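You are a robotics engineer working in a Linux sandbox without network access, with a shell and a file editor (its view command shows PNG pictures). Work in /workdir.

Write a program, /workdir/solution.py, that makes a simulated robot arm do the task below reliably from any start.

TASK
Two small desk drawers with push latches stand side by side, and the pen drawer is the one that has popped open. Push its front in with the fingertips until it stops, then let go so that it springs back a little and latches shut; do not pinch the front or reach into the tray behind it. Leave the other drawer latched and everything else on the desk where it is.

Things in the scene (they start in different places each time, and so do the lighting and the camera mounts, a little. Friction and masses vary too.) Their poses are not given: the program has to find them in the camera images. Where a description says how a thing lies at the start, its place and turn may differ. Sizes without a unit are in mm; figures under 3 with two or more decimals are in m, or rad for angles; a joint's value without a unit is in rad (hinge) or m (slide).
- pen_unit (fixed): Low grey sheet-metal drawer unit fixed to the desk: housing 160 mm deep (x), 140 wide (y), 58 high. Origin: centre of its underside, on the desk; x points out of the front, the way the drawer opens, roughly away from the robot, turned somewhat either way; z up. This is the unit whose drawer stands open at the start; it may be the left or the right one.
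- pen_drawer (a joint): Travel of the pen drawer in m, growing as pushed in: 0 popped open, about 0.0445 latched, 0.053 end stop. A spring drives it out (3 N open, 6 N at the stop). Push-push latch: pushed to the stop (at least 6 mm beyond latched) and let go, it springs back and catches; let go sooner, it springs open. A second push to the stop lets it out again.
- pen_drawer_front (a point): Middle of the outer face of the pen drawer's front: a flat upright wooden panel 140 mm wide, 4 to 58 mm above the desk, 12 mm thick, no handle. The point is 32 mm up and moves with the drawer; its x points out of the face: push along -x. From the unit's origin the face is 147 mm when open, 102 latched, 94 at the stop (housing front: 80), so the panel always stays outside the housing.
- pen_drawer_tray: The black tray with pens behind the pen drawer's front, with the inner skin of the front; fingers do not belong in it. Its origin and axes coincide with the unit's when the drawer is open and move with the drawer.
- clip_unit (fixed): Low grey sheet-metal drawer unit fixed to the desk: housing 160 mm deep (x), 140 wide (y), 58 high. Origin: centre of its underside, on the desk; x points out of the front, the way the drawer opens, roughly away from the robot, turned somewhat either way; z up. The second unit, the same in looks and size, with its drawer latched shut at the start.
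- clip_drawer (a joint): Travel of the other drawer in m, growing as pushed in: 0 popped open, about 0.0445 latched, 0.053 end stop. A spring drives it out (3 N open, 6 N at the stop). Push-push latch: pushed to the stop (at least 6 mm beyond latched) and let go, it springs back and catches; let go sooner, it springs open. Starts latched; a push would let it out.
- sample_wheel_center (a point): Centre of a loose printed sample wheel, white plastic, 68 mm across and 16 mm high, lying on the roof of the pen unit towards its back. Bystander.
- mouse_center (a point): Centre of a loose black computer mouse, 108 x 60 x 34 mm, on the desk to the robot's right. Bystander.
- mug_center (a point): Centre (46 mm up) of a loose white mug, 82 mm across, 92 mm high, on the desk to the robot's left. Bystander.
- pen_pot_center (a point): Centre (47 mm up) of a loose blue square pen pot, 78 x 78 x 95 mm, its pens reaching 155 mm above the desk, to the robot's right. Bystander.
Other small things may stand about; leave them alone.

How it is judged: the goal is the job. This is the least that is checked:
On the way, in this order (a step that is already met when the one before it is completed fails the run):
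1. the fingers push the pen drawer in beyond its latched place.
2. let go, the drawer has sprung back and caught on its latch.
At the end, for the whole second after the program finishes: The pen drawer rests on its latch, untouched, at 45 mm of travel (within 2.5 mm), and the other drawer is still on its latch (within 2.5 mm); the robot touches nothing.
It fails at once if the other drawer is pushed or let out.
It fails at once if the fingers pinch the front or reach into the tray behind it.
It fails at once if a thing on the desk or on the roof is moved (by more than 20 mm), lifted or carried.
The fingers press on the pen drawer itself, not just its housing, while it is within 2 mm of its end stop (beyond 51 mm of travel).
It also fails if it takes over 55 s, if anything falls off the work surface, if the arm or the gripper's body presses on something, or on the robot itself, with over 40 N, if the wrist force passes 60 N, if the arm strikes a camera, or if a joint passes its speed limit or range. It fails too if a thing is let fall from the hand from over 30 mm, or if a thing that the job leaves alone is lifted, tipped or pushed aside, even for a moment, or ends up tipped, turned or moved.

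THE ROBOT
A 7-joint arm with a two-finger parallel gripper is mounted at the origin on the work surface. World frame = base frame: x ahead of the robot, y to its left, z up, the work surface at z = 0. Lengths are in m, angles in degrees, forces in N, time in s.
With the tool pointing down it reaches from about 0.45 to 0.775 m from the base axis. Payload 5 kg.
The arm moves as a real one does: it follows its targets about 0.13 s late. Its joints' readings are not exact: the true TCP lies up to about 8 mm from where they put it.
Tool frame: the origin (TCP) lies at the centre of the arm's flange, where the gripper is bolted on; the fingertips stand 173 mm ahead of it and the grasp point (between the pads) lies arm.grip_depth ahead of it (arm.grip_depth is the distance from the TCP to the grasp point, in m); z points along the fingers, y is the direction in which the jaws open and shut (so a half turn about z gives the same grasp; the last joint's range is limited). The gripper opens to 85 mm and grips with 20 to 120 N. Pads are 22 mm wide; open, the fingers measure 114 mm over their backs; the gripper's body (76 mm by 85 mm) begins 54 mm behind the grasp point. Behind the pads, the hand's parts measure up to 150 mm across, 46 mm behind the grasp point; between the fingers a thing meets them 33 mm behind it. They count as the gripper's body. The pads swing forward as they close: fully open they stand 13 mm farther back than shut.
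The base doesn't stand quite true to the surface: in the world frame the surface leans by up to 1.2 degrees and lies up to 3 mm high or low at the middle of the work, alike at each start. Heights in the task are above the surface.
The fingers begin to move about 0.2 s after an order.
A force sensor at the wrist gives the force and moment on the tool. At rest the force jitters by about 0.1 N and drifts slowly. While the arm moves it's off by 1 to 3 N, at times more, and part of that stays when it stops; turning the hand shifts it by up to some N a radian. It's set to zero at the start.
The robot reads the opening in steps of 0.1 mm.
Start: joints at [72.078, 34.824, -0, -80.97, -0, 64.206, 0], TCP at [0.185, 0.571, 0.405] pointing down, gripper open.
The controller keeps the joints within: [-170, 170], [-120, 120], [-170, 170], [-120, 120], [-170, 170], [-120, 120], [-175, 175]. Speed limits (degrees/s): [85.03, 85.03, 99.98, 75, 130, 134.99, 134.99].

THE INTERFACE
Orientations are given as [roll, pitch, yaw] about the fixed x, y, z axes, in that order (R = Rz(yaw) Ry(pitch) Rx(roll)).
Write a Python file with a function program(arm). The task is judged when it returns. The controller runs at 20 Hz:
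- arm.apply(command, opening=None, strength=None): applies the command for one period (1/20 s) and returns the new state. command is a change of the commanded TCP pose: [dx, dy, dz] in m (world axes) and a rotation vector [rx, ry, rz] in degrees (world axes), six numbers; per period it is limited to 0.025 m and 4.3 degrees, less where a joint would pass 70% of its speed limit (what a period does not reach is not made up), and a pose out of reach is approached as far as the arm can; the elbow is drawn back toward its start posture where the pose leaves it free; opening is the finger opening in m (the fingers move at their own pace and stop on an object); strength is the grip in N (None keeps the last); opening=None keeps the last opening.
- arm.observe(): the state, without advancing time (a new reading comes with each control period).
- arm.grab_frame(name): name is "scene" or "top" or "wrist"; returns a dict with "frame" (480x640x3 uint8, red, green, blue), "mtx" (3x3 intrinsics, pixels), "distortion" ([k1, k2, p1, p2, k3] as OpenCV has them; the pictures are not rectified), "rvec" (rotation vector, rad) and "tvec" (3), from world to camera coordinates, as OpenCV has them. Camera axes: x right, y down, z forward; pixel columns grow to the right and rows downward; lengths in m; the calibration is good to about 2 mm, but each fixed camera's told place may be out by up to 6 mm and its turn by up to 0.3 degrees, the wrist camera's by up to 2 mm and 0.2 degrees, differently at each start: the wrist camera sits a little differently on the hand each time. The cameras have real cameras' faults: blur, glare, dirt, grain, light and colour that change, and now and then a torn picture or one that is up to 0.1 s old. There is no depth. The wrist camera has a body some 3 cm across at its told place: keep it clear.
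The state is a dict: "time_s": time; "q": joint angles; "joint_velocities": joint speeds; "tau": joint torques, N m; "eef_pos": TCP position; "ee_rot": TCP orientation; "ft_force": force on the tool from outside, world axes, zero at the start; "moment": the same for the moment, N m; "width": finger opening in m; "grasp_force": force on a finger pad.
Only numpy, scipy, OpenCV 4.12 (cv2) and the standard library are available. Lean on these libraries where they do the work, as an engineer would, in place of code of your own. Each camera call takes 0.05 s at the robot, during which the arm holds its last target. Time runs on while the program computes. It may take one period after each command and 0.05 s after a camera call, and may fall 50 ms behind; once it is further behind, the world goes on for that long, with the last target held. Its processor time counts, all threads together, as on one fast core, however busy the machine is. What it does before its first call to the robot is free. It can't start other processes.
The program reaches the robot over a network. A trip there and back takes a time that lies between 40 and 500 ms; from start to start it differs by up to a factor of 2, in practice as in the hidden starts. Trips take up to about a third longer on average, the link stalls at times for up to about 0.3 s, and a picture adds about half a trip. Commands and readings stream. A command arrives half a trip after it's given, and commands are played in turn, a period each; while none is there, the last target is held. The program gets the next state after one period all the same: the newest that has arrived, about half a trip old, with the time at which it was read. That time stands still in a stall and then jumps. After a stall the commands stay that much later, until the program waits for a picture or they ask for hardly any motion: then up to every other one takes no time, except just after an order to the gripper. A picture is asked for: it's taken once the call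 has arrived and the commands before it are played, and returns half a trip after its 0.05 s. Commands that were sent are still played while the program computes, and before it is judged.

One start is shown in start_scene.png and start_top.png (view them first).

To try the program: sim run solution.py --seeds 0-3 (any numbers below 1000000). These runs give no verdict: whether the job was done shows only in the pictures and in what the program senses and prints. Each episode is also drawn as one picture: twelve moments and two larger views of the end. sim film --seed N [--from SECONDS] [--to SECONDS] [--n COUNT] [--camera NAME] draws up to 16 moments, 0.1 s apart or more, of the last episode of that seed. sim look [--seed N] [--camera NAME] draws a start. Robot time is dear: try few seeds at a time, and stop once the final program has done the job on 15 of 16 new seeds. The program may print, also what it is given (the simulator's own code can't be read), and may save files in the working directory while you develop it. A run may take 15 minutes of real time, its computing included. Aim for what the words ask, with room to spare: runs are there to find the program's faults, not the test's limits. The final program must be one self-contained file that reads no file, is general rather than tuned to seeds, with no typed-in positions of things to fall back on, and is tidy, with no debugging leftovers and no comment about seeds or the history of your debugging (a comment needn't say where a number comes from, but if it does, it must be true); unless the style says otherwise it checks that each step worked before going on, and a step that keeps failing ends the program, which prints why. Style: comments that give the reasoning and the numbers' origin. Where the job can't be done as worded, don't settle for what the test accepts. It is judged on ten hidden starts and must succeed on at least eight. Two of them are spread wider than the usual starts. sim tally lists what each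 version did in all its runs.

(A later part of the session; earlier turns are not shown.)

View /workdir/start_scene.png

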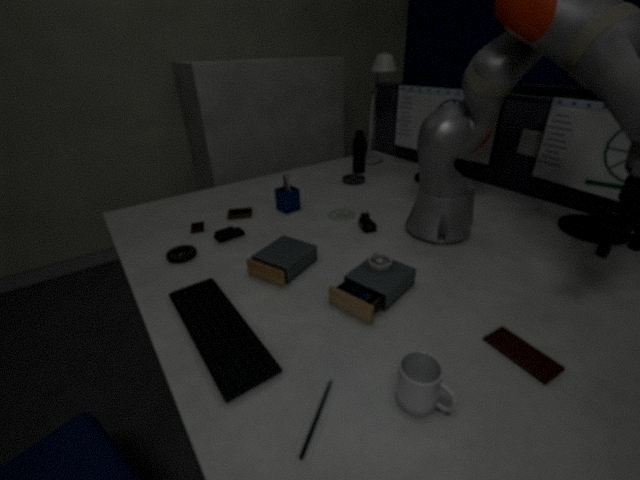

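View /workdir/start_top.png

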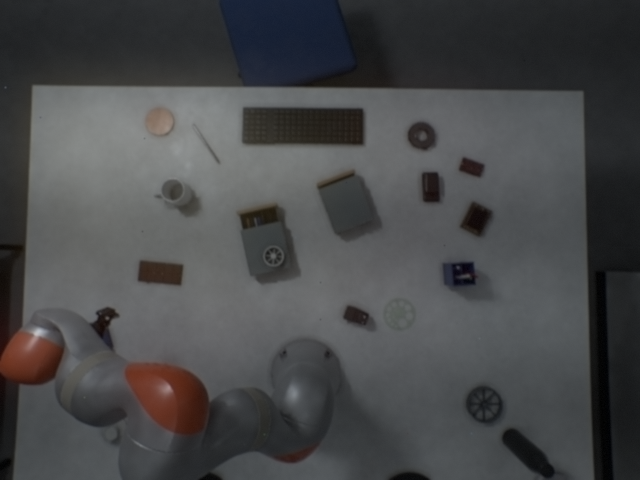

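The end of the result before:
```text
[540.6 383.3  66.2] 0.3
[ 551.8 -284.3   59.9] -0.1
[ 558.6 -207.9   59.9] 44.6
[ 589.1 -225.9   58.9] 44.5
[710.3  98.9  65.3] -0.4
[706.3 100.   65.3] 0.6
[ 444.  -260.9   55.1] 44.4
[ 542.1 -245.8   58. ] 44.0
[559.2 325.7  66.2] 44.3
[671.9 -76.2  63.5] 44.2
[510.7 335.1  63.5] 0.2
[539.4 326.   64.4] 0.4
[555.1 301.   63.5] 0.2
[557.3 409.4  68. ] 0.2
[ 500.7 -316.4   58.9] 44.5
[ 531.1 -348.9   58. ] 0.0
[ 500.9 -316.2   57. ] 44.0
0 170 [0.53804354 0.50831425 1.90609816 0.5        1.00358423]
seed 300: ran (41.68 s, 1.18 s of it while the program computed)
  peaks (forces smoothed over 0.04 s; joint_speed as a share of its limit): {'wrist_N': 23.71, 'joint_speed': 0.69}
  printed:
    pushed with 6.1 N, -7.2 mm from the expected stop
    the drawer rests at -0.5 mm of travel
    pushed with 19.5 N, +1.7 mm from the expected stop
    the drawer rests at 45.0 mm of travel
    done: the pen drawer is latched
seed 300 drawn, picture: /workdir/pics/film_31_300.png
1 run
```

```bash
cd /workdir; cat solution.py
```

```bash
cd /workdir; sim run solution.py --seeds 5000-5007 | grep -v drawn
```

```text
"""Shut the popped-open pen drawer on its push latch.

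The top camera finds the wooden drawer fronts. The wrist camera then measures
the likelier one from straight above and confirms that it is the open one. The
shut fingertips push it in until the wrist force shows the end stop and back
off gently, and the wrist camera checks that the latch has caught.

Lengths are in m, forces in N, times in s and angles in rad unless noted.
A front's frame has its origin at the middle of the top edge of its outer face,
x out of the face and z up.
"""
from collections import namedtuple

import cv2
import numpy as np
from scipy.ndimage import gaussian_filter1d
from scipy.spatial.transform import Rotation

# Sizes from the task description.
HALF_WIDTH = 0.070          # of the housing and of the front
ROOF_Z = 0.058              # the roof and the front's top edge are level
PANEL = 0.012               # thickness of the front
OUT_OPEN = 0.067            # face ahead of the housing when open: 147 - 80 mm
TRAVEL_LATCHED = 0.0445
TRAVEL_STOP = 0.053
OUT_LATCHED = OUT_OPEN - TRAVEL_LATCHED
MUG_RADIUS = 0.041
MUG_Z = 0.092
# The fingertips' pushing edge in the tool frame: half a 22 mm pad to the side
# that faces the drawer, 173 mm ahead of the flange.
TIP = np.array([-0.011, 0.0, 0.173])
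PERIOD = 0.05

# The fingers lean just enough for their tips to touch first. More lean would
# swing the hand out over whatever stands in front of the drawer.
LEAN = np.radians(4)
# Fingertip height between places: 35 mm over the tallest thing (pens, 155 mm).
HOVER_Z = 0.190
RADIUS_MIN = 0.41           # keeps the elbow inside its range at that height
RADIUS_MAX = 0.775          # the stated reach

# The tips come down this far from the face: the wrist camera's stated errors
# (2 mm place, 2 mm calibration, 0.2 degrees) add up to 5 mm.
STANDOFF = 0.009
CLEARANCE = 0.012           # free moves end this far above the front's top edge
# Below the top edge: well on the face, yet 40 mm up, over a 34 mm mouse.
PUSH_DEPTH = 0.018
SIDE_STEP = 0.050           # to dodge the mug; 20 mm of the front remain
# Half sizes of the shut fingers' links level with the mug's rim (estimated).
LINKS = np.array([0.020, 0.030])
# The stop is felt for from this far before its expected place to this far
# beyond: the camera's error with room to spare, and the give of arm and pads.
STOP_EARLY = 0.007
STOP_LATE = 0.012
# Measured at the stop: about 15 N per mm, so this lead adds at most 18 N.
CREEP_LEAD = 0.0012
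STOP_FORCE = 13.0           # the spring's 6 N, 3 N of sensor error, 4 N to spare
BUMP_FORCE = 6.0            # twice the sensor's error in motion
FOLLOW_FORCE = 2.5          # half of what an unlatched drawer presses with
BACK_OFF = 0.022            # the 8.5 mm spring-back and ample room beyond

Front = namedtuple("Front", "pos yaw travel", defaults=[None])
Match = namedtuple("Match", "score contrast body front")


class Failure(Exception):
    """A step did not work and the program cannot safely go on."""


def axes(yaw):
    return Rotation.from_euler("z", yaw).as_matrix()


# ------------------------------------------------------------------- vision

def photograph(arm, camera):
    """The median of three frames, which drops a torn one and lessens grain."""
    shots = [arm.grab_frame(camera) for _ in range(3)]
    frame = np.median([shot["frame"] for shot in shots], axis=0)
    return dict(shots[-1], frame=frame.astype(np.float32))


def camera_place(shot):
    return -cv2.Rodrigues(shot["rvec"])[0].T @ shot["tvec"]


def plan_view(shot, origin, yaw, cell, half):
    """Brightness and woodiness maps of the level plane through origin.

    Rows run along the turned x axis and columns along y; origin is at index
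    (half, half). Desk and roofs are grey, so dividing by the median takes out
    the light's strength and colour; wood is then what is more red than blue.
    """
    turn = axes(yaw)
    corner = origin - turn @ [half * cell, half * cell, 0]
    to_camera = cv2.Rodrigues(shot["rvec"])[0]
    cell_to_ray = np.column_stack([to_camera @ turn[:, 1] * cell,
                                   to_camera @ turn[:, 0] * cell,
                                   to_camera @ corner + shot["tvec"]])
    maps = cv2.initUndistortRectifyMap(
        shot["mtx"], shot["distortion"], np.linalg.inv(cell_to_ray), np.eye(3),
        (2 * half + 1, 2 * half + 1), cv2.CV_32FC1)
    view = cv2.remap(shot["frame"], *maps, cv2.INTER_LINEAR,
                     borderMode=cv2.BORDER_REPLICATE)
    view /= np.maximum(np.median(view[::4, ::4], axis=(0, 1)), 1)
    return view.mean(axis=2), view[..., 0] - view[..., 2]


def high_pass(image, cell):
    """Keep what is as fine as a front's edge; drop shadows, glare and smudges."""
    return image - cv2.GaussianBlur(image, (0, 0), PANEL / cell)


def model_grid(cell, behind, ahead, side):
    """Coordinates, in a front's frame, of a template's cells."""
    return np.meshgrid(np.arange(-behind, ahead + 1) * cell,
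                       np.arange(-side, side + 1) * cell, indexing="ij")


def strip(x, y, back, front):
    """A strip as wide as a unit, its edges blurred over two cells."""
    inside = np.minimum(np.minimum(x - back, front - x), HALF_WIDTH - abs(y))
    return np.clip(inside / (x[2, 0] - x[0, 0]) + 0.5, 0, 1).astype(np.float32)


def match(image, model):
    return np.maximum(cv2.matchTemplate(image, model, cv2.TM_CCOEFF_NORMED), 0)


def find_fronts(shot):
    """Rough poses of drawer fronts in the top picture, likeliest open one first."""
    cell, half = 0.003, 200                  # about a pixel; a square of 1.2 m
    centre = np.array([0.5, 0.0, ROOF_Z])    # covers the reach ahead of the robot
    behind, side = 56, 30
    x, y = model_grid(cell, behind, 8, side)
    # A unit is a strip of wood, a short or long black gap, and a grey body.
    wood_model = high_pass(strip(x, y, -PANEL, 0), cell)
    body_model = -strip(x, y, -np.inf, -PANEL)
    grey_models = [high_pass(body_model - strip(x, y, -out, -PANEL), cell)
                   for out in (OUT_LATCHED, OUT_OPEN)]
    # Bare roof on a latched unit; tray, pens and roof edge on an open one.
    telltale = (x < -0.035) & (x > -0.165) & (abs(y) < 0.045)

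    found = []
    for yaw in np.radians(np.arange(-75, 76, 3)):
        grey, wood = plan_view(shot, centre, yaw, cell, half)
        edges = high_pass(grey, cell)
        score = np.sqrt(match(high_pass(wood, cell), wood_model)
                        * np.maximum(*(match(edges, model) for model in grey_models)))
        # The dark body only rules out thin things such as pens. Given more say,
        # it would drag the match toward the unit's shadow.
        score *= np.minimum(match(grey, body_model) / 0.3, 1)
        for _ in range(2):                   # both units may have this turn
            _, best, _, (col, row) = cv2.minMaxLoc(score)
            cv2.circle(score, (col, row), side, 0, -1)
            pos = centre + axes(yaw) @ [row + behind - half, col + side - half, 0] * cell
            if RADIUS_MIN - 0.06 < np.linalg.norm(pos[:2]) < RADIUS_MAX + 0.02:
                patch = grey[row:row + x.shape[0], col:col + x.shape[1]]
                found.append(Match(best, patch[telltale].std(),
                                   pos - 0.1 * axes(yaw)[:, 0], Front(pos, yaw)))

    distinct = []
    for new in sorted(found, key=lambda m: -m.score):
        if all(np.linalg.norm(new.body - old.body) > 2 * HALF_WIDTH for old in distinct):
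            distinct.append(new)
    units = sorted(distinct[:2], key=lambda m: -m.contrast)
    # Two runners-up come last, in case clutter has outscored a unit.
    return [m.front for m in units + distinct[2:4]]


def edge(profile, along, low, high):
    """Place and height of the sharpest rise of a profile between two bounds."""
    sigma = 2                                # cells; about a pixel
    rise = gaussian_filter1d(profile, sigma, order=1) * sigma * np.sqrt(2 * np.pi)
    best = np.argmax(np.where((along > low) & (along < high), rise, -np.inf))
    return along[best], rise[best]


def measure_front(shot, guess):
    """Pose and travel of the front under the wrist camera, or None if unclear."""
    # Find the strip of wood, up to 40 mm aside and 10 degrees from the guess.
    cell, half, behind, side = 0.001, 120, 20, 80
    x, y = model_grid(cell, behind, 10, side)
    model = high_pass(strip(x, y, -PANEL, 0), cell)
    fits = []
    for yaw in guess.yaw + np.radians(np.arange(-10, 10.1, 0.5)):
        wood = high_pass(plan_view(shot, guess.pos, yaw, cell, half)[1], cell)
        _, score, _, (col, row) = cv2.minMaxLoc(match(wood, model))
        fits.append((score, yaw, row + behind - half, col + side - half))
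    score, yaw, row, col = max(fits)
    origin = guess.pos + axes(yaw) @ [row, col, 0] * cell

    # Measure its edges in a squared-up view. Medians ignore the pens and dirt.
    cell, half = 0.0005, 200
    grey, wood = plan_view(shot, origin, yaw, cell, half)
    along = np.arange(-half, half + 1) * cell
    lengthwise = np.median(grey[:, abs(along) < 0.055], axis=1)
    crosswise = np.median(wood[abs(along + PANEL / 2) < 0.004], axis=0)
    # Both sides of the black tray show well whatever shadows lie on the desk.
    inner, inner_step = edge(lengthwise, along, -PANEL - 0.003, -PANEL + 0.004)
    roof, roof_step = edge(-lengthwise, along, -OUT_OPEN - 0.012, inner - 0.006)
    right, _ = edge(crosswise, along, -HALF_WIDTH - 0.025, -HALF_WIDTH + 0.025)
    left, _ = edge(-crosswise, along, HALF_WIDTH - 0.025, HALF_WIDTH + 0.025)

    # The known width gives the range, and so the height as the arm reckons it.
    scale = 2 * HALF_WIDTH / (left - right)
    eye = camera_place(shot)
    seen = origin + axes(yaw) @ [inner, (left + right) / 2, 0]
    pos = eye + scale * (seen - eye) + PANEL * axes(yaw)[:, 0]
    # Clear views score about 0.9, with steps of 0.4 (0.1 under a smudge). The
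    # desk's lean and height and the arm's error come to less than 20 mm.
    if score < 0.45 or min(inner_step, roof_step) < 0.05 or abs(pos[2] - ROOF_Z) > 0.02:
        return None
    return Front(pos, yaw, OUT_OPEN - PANEL - scale * (inner - roof))


def find_mug(shot, front):
    """Centre of the mug's rim in the front's frame, or None if it is not near."""
    cell, half = 0.001, 160
    grey, _ = plan_view(shot, front.pos + [0, 0, MUG_Z - ROOF_Z], front.yaw, cell, half)
    slopes = np.gradient(cv2.GaussianBlur(grey, (0, 0), 1))
    # White on white is faint, so every slope over 1% per mm counts about alike.
    size = np.hypot(*slopes) + 0.01
    u, v = slopes[0] / size, slopes[1] / size
    x, y = model_grid(cell, 45, 45, 45)
    ring = abs(np.hypot(x, y) - (MUG_RADIUS - 0.002)) < 0.003
    # Doubled angles: an edge along the ring scores whichever side is brighter.
    angle = 2 * np.arctan2(y, x)
    score = (cv2.filter2D(u * u - v * v, -1, ring * np.cos(angle))
             + cv2.filter2D(2 * u * v, -1, ring * np.sin(angle))) / ring.sum()
    near = 110               # cells; from farther off the rim cannot meet the hand
    _, best, _, (col, row) = cv2.minMaxLoc(score[half:half + near, half - near:half + near])
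    # A rim scores about 0.6, other things about 0.2.
    return np.array([row, col - near]) * cell if best > 0.33 else None


# ------------------------------------------------------------------- motion

def pose_of(state):
    return (np.array(state["eef_pos"]),
            Rotation.from_euler("xyz", state["ee_rot"], degrees=True))


def hand_turn(yaw):
    """Fingers down, tips leaning toward the drawer, camera on the outer side."""
    return Rotation.from_euler("xyz", [np.pi, LEAN, yaw])


def hold(arm, seconds):
    """Stand still and return the states read meanwhile."""
    return [arm.apply(np.zeros(6)) for _ in range(round(seconds / PERIOD))]


def settle(arm):
    """Wait until all commands are carried out, whatever the link's delay."""
    arm.grab_frame("wrist")      # returns only once the queue has been played
    return hold(arm, 0.3)[-1]    # over twice the arm's lag of 0.13 s


def eased(duration):
    """Shares of a move, 0 to 1, per period; the peak rate is 1 / duration."""
    steps = max(8, int(np.ceil(duration * np.pi / 2 / PERIOD)))
    return (1 - np.cos(np.linspace(0, np.pi, steps + 1))) / 2


def move(arm, goal, turn, speed=0.4):
    """Take the TCP to a pose through free space and check that it got there.

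    Radius and bearing are interpolated, so a long move arcs around the base
    instead of cutting inside the arm's reach.
    """
    spin = np.radians(45)        # under the controller's cap, 70% of 75 degrees/s
    pos, rot = pose_of(arm.observe())
    for _ in range(3):
        start, end = (np.array([np.hypot(p[0], p[1]), np.arctan2(p[1], p[0]), p[2]])
                      for p in (pos, goal))
        twist = (turn * rot.inv()).as_rotvec()
        shares = eased(max(np.linalg.norm(goal - pos) / speed,
                           abs(end[1] - start[1]) / spin, np.linalg.norm(twist) / spin))
        radius, bearing, z = (start + np.outer(shares, end - start)).T
        path = np.column_stack([radius * np.cos(bearing), radius * np.sin(bearing), z])
        for step, share in zip(np.diff(path, axis=0), np.diff(shares)):
            arm.apply(np.r_[step, np.degrees(twist) * share])
        pos, rot = pose_of(settle(arm))
        miss = np.linalg.norm(goal - pos)
        if miss < 0.002 and (turn * rot.inv()).magnitude() < np.radians(0.5):
            return
    raise Failure(f"the arm does not reach its goal ({miss * 1000:.0f} mm off)")


def camera_offset(arm):
    """The wrist camera's place in the tool frame. The arm must be at rest."""
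    shot = arm.grab_frame("wrist")
    pos, rot = pose_of(arm.observe())
    return rot.inv().apply(camera_place(shot) - pos)


def hover(arm, front, camera):
    """Put the wrist camera straight over a front, where no side wall shows."""
    turn = hand_turn(front.yaw)
    goal = front.pos - axes(front.yaw)[:, 0] * PANEL / 2 - turn.apply(camera)
    goal[2] = HOVER_Z - turn.apply(TIP)[2]
    goal[:2] *= max(1, RADIUS_MIN / np.linalg.norm(goal[:2]))
    move(arm, goal, turn)


def rest_force(arm):
    """The wrist force with the arm at rest, its jitter averaged out."""
    return np.mean([state["ft_force"] for state in hold(arm, 0.2)], axis=0)


def feel(arm, direction, distance, tare, limit, lead):
    """Go straight for a distance or until resisted; say whether it was resisted.

    Readings come late, so a plain force guard would overrun. The target is kept
    within `lead` of the last reported position, which bounds the overrun
    however slow the link is or however long it stalls.
    """
    stride = 0.03 * PERIOD       # 30 mm/s at most, so the tips meet the front softly
    state = arm.observe()
    start, sent, waited = np.array(state["eef_pos"]), 0.0, 0.0
    while (tare - state["ft_force"]) @ direction < limit:
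        gone = (state["eef_pos"] - start) @ direction
        if gone > distance - 0.0005:
            return False
        step = np.clip(min(gone + lead, distance) - sent, 0, stride)
        waited = 0.0 if step > 0.02 * lead else waited + PERIOD
        if waited > 3:           # far longer than any trip plus stall
            raise Failure("the arm does not follow its commands")
        sent += step
        state = arm.apply(np.r_[step * direction, 0, 0, 0])
    return True


# --------------------------------------------------------------------- task

def inspect(arm, guess, camera):
    """Measure a front from above; None if there is none to be seen."""
    # If the first view is unclear, a step aside moves glare and lens dirt off it.
    for aside in (0.0, 0.045):
        hover(arm, guess._replace(pos=guess.pos + aside * axes(guess.yaw)[:, 1]), camera)
        front = measure_front(photograph(arm, "wrist"), guess)
        if front is not None:
            return front
    return None


def locate_open_front(arm, camera):
    for guess in find_fronts(photograph(arm, "top")):
        front = inspect(arm, guess, camera)
        if front is not None and front.travel < TRAVEL_LATCHED / 2:
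            return front
    raise Failure("no open drawer was found")


def choose_spot(arm, front, camera):
    """Where along the front to push: its middle, unless the mug stands there."""
    # From over the front the view ends 70 mm ahead; this shows a near mug whole.
    hover(arm, front._replace(pos=front.pos + 0.06 * axes(front.yaw)[:, 0]), camera)
    mug = find_mug(photograph(arm, "wrist"), front)
    if mug is None:
        return 0.0
    spot = -np.copysign(SIDE_STEP, mug[1])
    overhang = np.tan(LEAN) * (MUG_Z - ROOF_Z + PUSH_DEPTH)
    hand = np.array([STANDOFF - TIP[0] + overhang, spot])
    if np.linalg.norm(np.maximum(abs(mug - hand) - LINKS, 0)) < MUG_RADIUS:
        raise Failure("the mug leaves no room for the hand in front of the drawer")
    print(f"the mug is near: pushing {spot * 1000:+.0f} mm from the middle")
    return spot


def push_and_release(arm, front, spot):
    """Push the front to its end stop, once, let go and lift clear."""
    out, side, up = axes(front.yaw).T
    turn = hand_turn(front.yaw)
    ready = front.pos + STANDOFF * out + spot * side + CLEARANCE * up - turn.apply(TIP)
    if arm.observe()["width"] > 0.003:
        raise Failure("the fingers did not shut")
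    move(arm, ready, turn, speed=0.25)

    if feel(arm, -up, CLEARANCE + PUSH_DEPTH, rest_force(arm), BUMP_FORCE, lead=0.005):
        settle(arm)
        move(arm, ready, turn)
        raise Failure("the fingers met something on their way down to the front")
    settle(arm)
    tare = rest_force(arm)

    # The hand never reverses on the way in: a second push would undo the latch.
    to_stop = STANDOFF + TRAVEL_STOP - front.travel
    jammed = feel(arm, -out, to_stop - STOP_EARLY, tare, STOP_FORCE, lead=0.010)
    at_stop = not jammed and feel(arm, -out, STOP_EARLY + STOP_LATE, tare,
                                  STOP_FORCE, CREEP_LEAD)
    pos, _ = pose_of(settle(arm))
    print(f"pushed with {(rest_force(arm) - tare) @ out:.1f} N, "
          f"{((ready - pos) @ out - to_stop) * 1000:+.1f} mm from the expected stop")

    # Back off slowly, so that the drawer follows the fingers onto its latch.
    move(arm, pos + BACK_OFF * out, turn, speed=0.025)
    if (rest_force(arm) - tare) @ out > FOLLOW_FORCE:
        # It is still pressing: see it all the way out rather than let it snap.
        move(arm, ready - (CLEARANCE + PUSH_DEPTH) * up, turn, speed=0.06)
    move(arm, pose_of(arm.observe())[0] + (2 * CLEARANCE + PUSH_DEPTH) * up, turn, speed=0.15)
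    if not at_stop:
        raise Failure("no end stop was felt where it should be")


def shut_pen_drawer(arm):
    camera = camera_offset(arm)
    # Shut fingers make one blunt tip that cannot pinch the front.
    arm.apply(np.zeros(6), opening=0.0, strength=20)
    front = locate_open_front(arm, camera)
    spot = choose_spot(arm, front, camera)
    for _ in range(2):           # a third try would not fit into the 55 s
        push_and_release(arm, front, spot)
        # Look where the latched front should be; an open one is in view too.
        shift = (TRAVEL_LATCHED - front.travel) * axes(front.yaw)[:, 0]
        front = inspect(arm, front._replace(pos=front.pos - shift), camera)
        if front is None:
            raise Failure("the drawer was pushed but cannot be seen to check it")
        print(f"the drawer rests at {front.travel * 1000:.1f} mm of travel")
        if abs(front.travel - TRAVEL_LATCHED) < 0.0025:      # the task's tolerance
            return
        if front.travel > TRAVEL_LATCHED / 2:
            # It may well be latched, and another push would then let it out.
            raise Failure("the drawer looks neither latched nor open")
    raise Failure("the latch does not catch")


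def program(arm):
    try:
        shut_pen_drawer(arm)
        print("done: the pen drawer is latched")
    except Failure as failure:
        print(f"stopped: {failure}")
```

```text
seed 5000: ran (27.42 s, 1.12 s of it while the program computed)
  peaks (forces smoothed over 0.04 s; joint_speed as a share of its limit): {'wrist_N': 24.04, 'joint_speed': 0.62}
  printed:
    pushed with 19.8 N, +2.0 mm from the expected stop
    the drawer rests at 45.0 mm of travel
    done: the pen drawer is latched
seed 5001: ran (27.51 s, 1.05 s of it while the program computed)
  peaks (forces smoothed over 0.04 s; joint_speed as a share of its limit): {'wrist_N': 24.15, 'joint_speed': 0.67}
  printed:
    pushed with 20.6 N, +2.2 mm from the expected stop
    the drawer rests at 44.4 mm of travel
    done: the pen drawer is latched
seed 5002: ran (30.09 s, 1.07 s of it while the program computed)
  peaks (forces smoothed over 0.04 s; joint_speed as a share of its limit): {'wrist_N': 22.78, 'joint_speed': 0.51}
  printed:
    pushed with 19.7 N, +2.2 mm from the expected stop
    the drawer rests at 45.0 mm of travel
    done: the pen drawer is latched
seed 5003: ran (24.87 s, 1.03 s of it while the program computed)
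  peaks (forces smoothed over 0.04 s; joint_speed as a share of its limit): {'wrist_N': 24.3, 'joint_speed': 0.57}
  printed:
    pushed with 19.7 N, +1.2 mm from the expected stop
    the drawer rests at 44.9 mm of travel
    done: the pen drawer is latched
seed 5004: ran (25.57 s, 1.04 s of it while the program computed)
  peaks (forces smoothed over 0.04 s; joint_speed as a share of its limit): {'wrist_N': 22.48, 'joint_speed': 0.53}
  printed:
    pushed with 19.4 N, +2.6 mm from the expected stop
    the drawer rests at 44.4 mm of travel
    done: the pen drawer is latched
seed 5005: ran (27.62 s, 1.09 s of it while the program computed)
  peaks (forces smoothed over 0.04 s; joint_speed as a share of its limit): {'wrist_N': 23.7, 'joint_speed': 0.62}
  printed:
    pushed with 19.4 N, +3.6 mm from the expected stop
    the drawer rests at 44.9 mm of travel
    done: the pen drawer is latched
seed 5006: ran (24.03 s, 1.07 s of it while the program computed)
  peaks (forces smoothed over 0.04 s; joint_speed as a share of its limit): {'wrist_N': 23.62, 'joint_speed': 0.62}
  printed:
    pushed with 20.1 N, +0.5 mm from the expected stop
    the drawer rests at 45.0 mm of travel
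    done: the pen drawer is latched
seed 5007: ran (27.66 s, 1.07 s of it while the program computed)
  peaks (forces smoothed over 0.04 s; joint_speed as a share of its limit): {'wrist_N': 23.27, 'joint_speed': 0.57}
  printed:
    pushed with 19.9 N, +2.4 mm from the expected stop
    the drawer rests at 44.5 mm of travel
    done: the pen drawer is latched
8 run
```

```bash
cd /workdir; sim run solution.py --seeds 5008-5015 | grep -v drawn; sim run solution.py --seeds 126; sim tally; cp $(ls -t pics/film_*_126.png | head -1) dev/a.png; cp $(sim film --seed 5003 --from 10 --to 24.8 --n 9 --camera wrist | awk '{print $2}') dev/b.png
```

View /workdir/dev/a.png

View /workdir/dev/b.png

```text
seed 5008: ran (27.73 s, 1.12 s of it while the program computed)
  peaks (forces smoothed over 0.04 s; joint_speed as a share of its limit): {'wrist_N': 25.24, 'joint_speed': 0.66}
  printed:
    pushed with 21.4 N, +3.8 mm from the expected stop
    the drawer rests at 44.9 mm of travel
    done: the pen drawer is latched
seed 5009: ran (27.04 s, 1.15 s of it while the program computed)
  peaks (forces smoothed over 0.04 s; joint_speed as a share of its limit): {'wrist_N': 23.54, 'joint_speed': 0.62}
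  printed:
    pushed with 20.2 N, +3.9 mm from the expected stop
    the drawer rests at 45.0 mm of travel
    done: the pen drawer is latched
seed 5010: ran (23.28 s, 1.1 s of it while the program computed)
  peaks (forces smoothed over 0.04 s; joint_speed as a share of its limit): {'wrist_N': 24.83, 'joint_speed': 0.65}
  printed:
    pushed with 20.7 N, +0.8 mm from the expected stop
    the drawer rests at 45.0 mm of travel
    done: the pen drawer is latched
seed 5011: ran (24.68 s, 1.1 s of it while the program computed)
  peaks (forces smoothed over 0.04 s; joint_speed as a share of its limit): {'wrist_N': 23.58, 'joint_speed': 0.49}
  printed:
    pushed with 20.3 N, +2.9 mm from the expected stop
    the drawer rests at 44.4 mm of travel
    done: the pen drawer is latched
seed 5012: ran (26.58 s, 1.12 s of it while the program computed)
  peaks (forces smoothed over 0.04 s; joint_speed as a share of its limit): {'wrist_N': 22.91, 'joint_speed': 0.48}
  printed:
    pushed with 20.3 N, +1.5 mm from the expected stop
    the drawer rests at 44.4 mm of travel
    done: the pen drawer is latched
seed 5013: ran (27.7 s, 1.05 s of it while the program computed)
  peaks (forces smoothed over 0.04 s; joint_speed as a share of its limit): {'wrist_N': 23.83, 'joint_speed': 0.63}
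  printed:
    pushed with 21.5 N, +1.0 mm from the expected stop
    the drawer rests at 44.5 mm of travel
    done: the pen drawer is latched
seed 5014: ran (23.63 s, 1.12 s of it while the program computed)
  peaks (forces smoothed over 0.04 s; joint_speed as a share of its limit): {'wrist_N': 23.45, 'joint_speed': 0.49}
  printed:
    pushed with 20.3 N, +3.0 mm from the expected stop
    the drawer rests at 44.5 mm of travel
    done: the pen drawer is latched
seed 5015: ran (26.49 s, 1.07 s of it while the program computed)
  peaks (forces smoothed over 0.04 s; joint_speed as a share of its limit): {'wrist_N': 24.65, 'joint_speed': 0.58}
  printed:
    pushed with 20.4 N, +2.7 mm from the expected stop
    the drawer rests at 44.5 mm of travel
    done: the pen drawer is latched
8 run
seed 126: ran (29.32 s, 1.07 s of it while the program computed)
  peaks (forces smoothed over 0.04 s; joint_speed as a share of its limit): {'wrist_N': 26.25, 'joint_speed': 0.68}
  printed:
    the mug is near: pushing -50 mm from the middle
    pushed with 21.6 N, +3.6 mm from the expected stop
    the drawer rests at 44.4 mm of travel
    done: the pen drawer is latched
seed 126 drawn, picture: /workdir/pics/film_48_126.png
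1 run
version 1, cap0.py: 8 runs, on seeds 0-7; peak wrist force 0 N, highest fall 0 mm, largest shift of a thing to be left alone 0 mm
version 2, cap1.py: 6 runs, on seeds 0,7,108,116,122,126; peak wrist force 4 N, highest fall 0 mm, largest shift of a thing to be left alone 0 mm
version 3, try.py: 4 runs, on seeds 0-1,122,126; peak wrist force 42 N, highest fall 0 mm, largest shift of a thing to be left alone 0 mm
version 4, cap1.py: 4 runs, on seeds 126,202,204,310; peak wrist force 2 N, highest fall 0 mm, largest shift of a thing to be left alone 0 mm
version 5, try.py: 7 runs, on seeds 116,126,229,246,282,300,314; peak wrist force 26 N, highest fall 0 mm, largest shift of a thing to be left alone 0 mm
version 6, cap2.py: 1 runs, on seeds 300; peak wrist force 25 N, highest fall 0 mm, largest shift of a thing to be left alone 0 mm
version 7, short.py: 1 runs, on seeds 300; peak wrist force 24 N, highest fall 0 mm, largest shift of a thing to be left alone 0 mm
version 8, solution.py as it stands: 17 runs, on seeds 126,5000-5015; peak wrist force 26 N, highest fall 0 mm, largest shift of a thing to be left alone 0 mm
```

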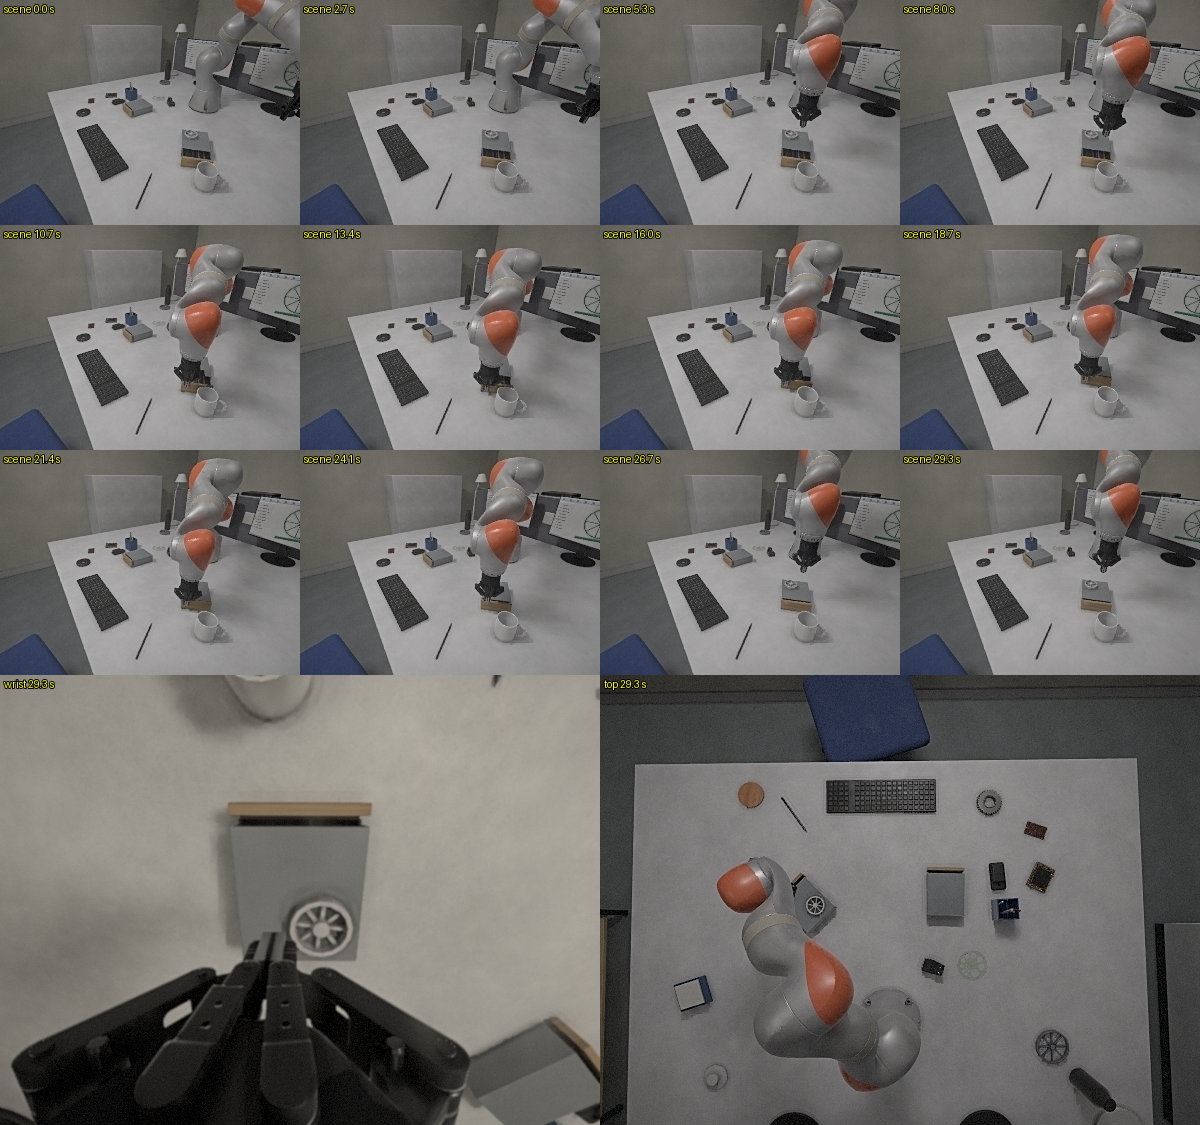

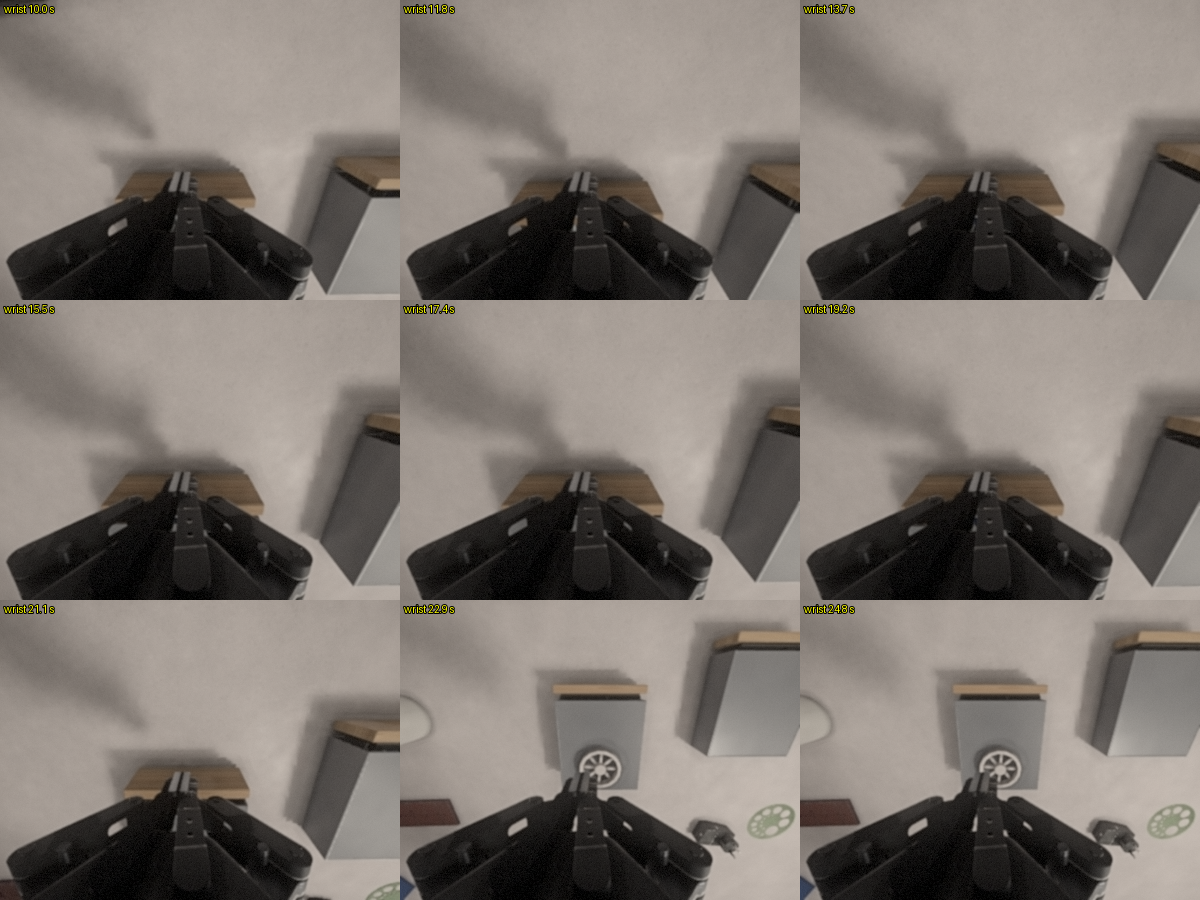

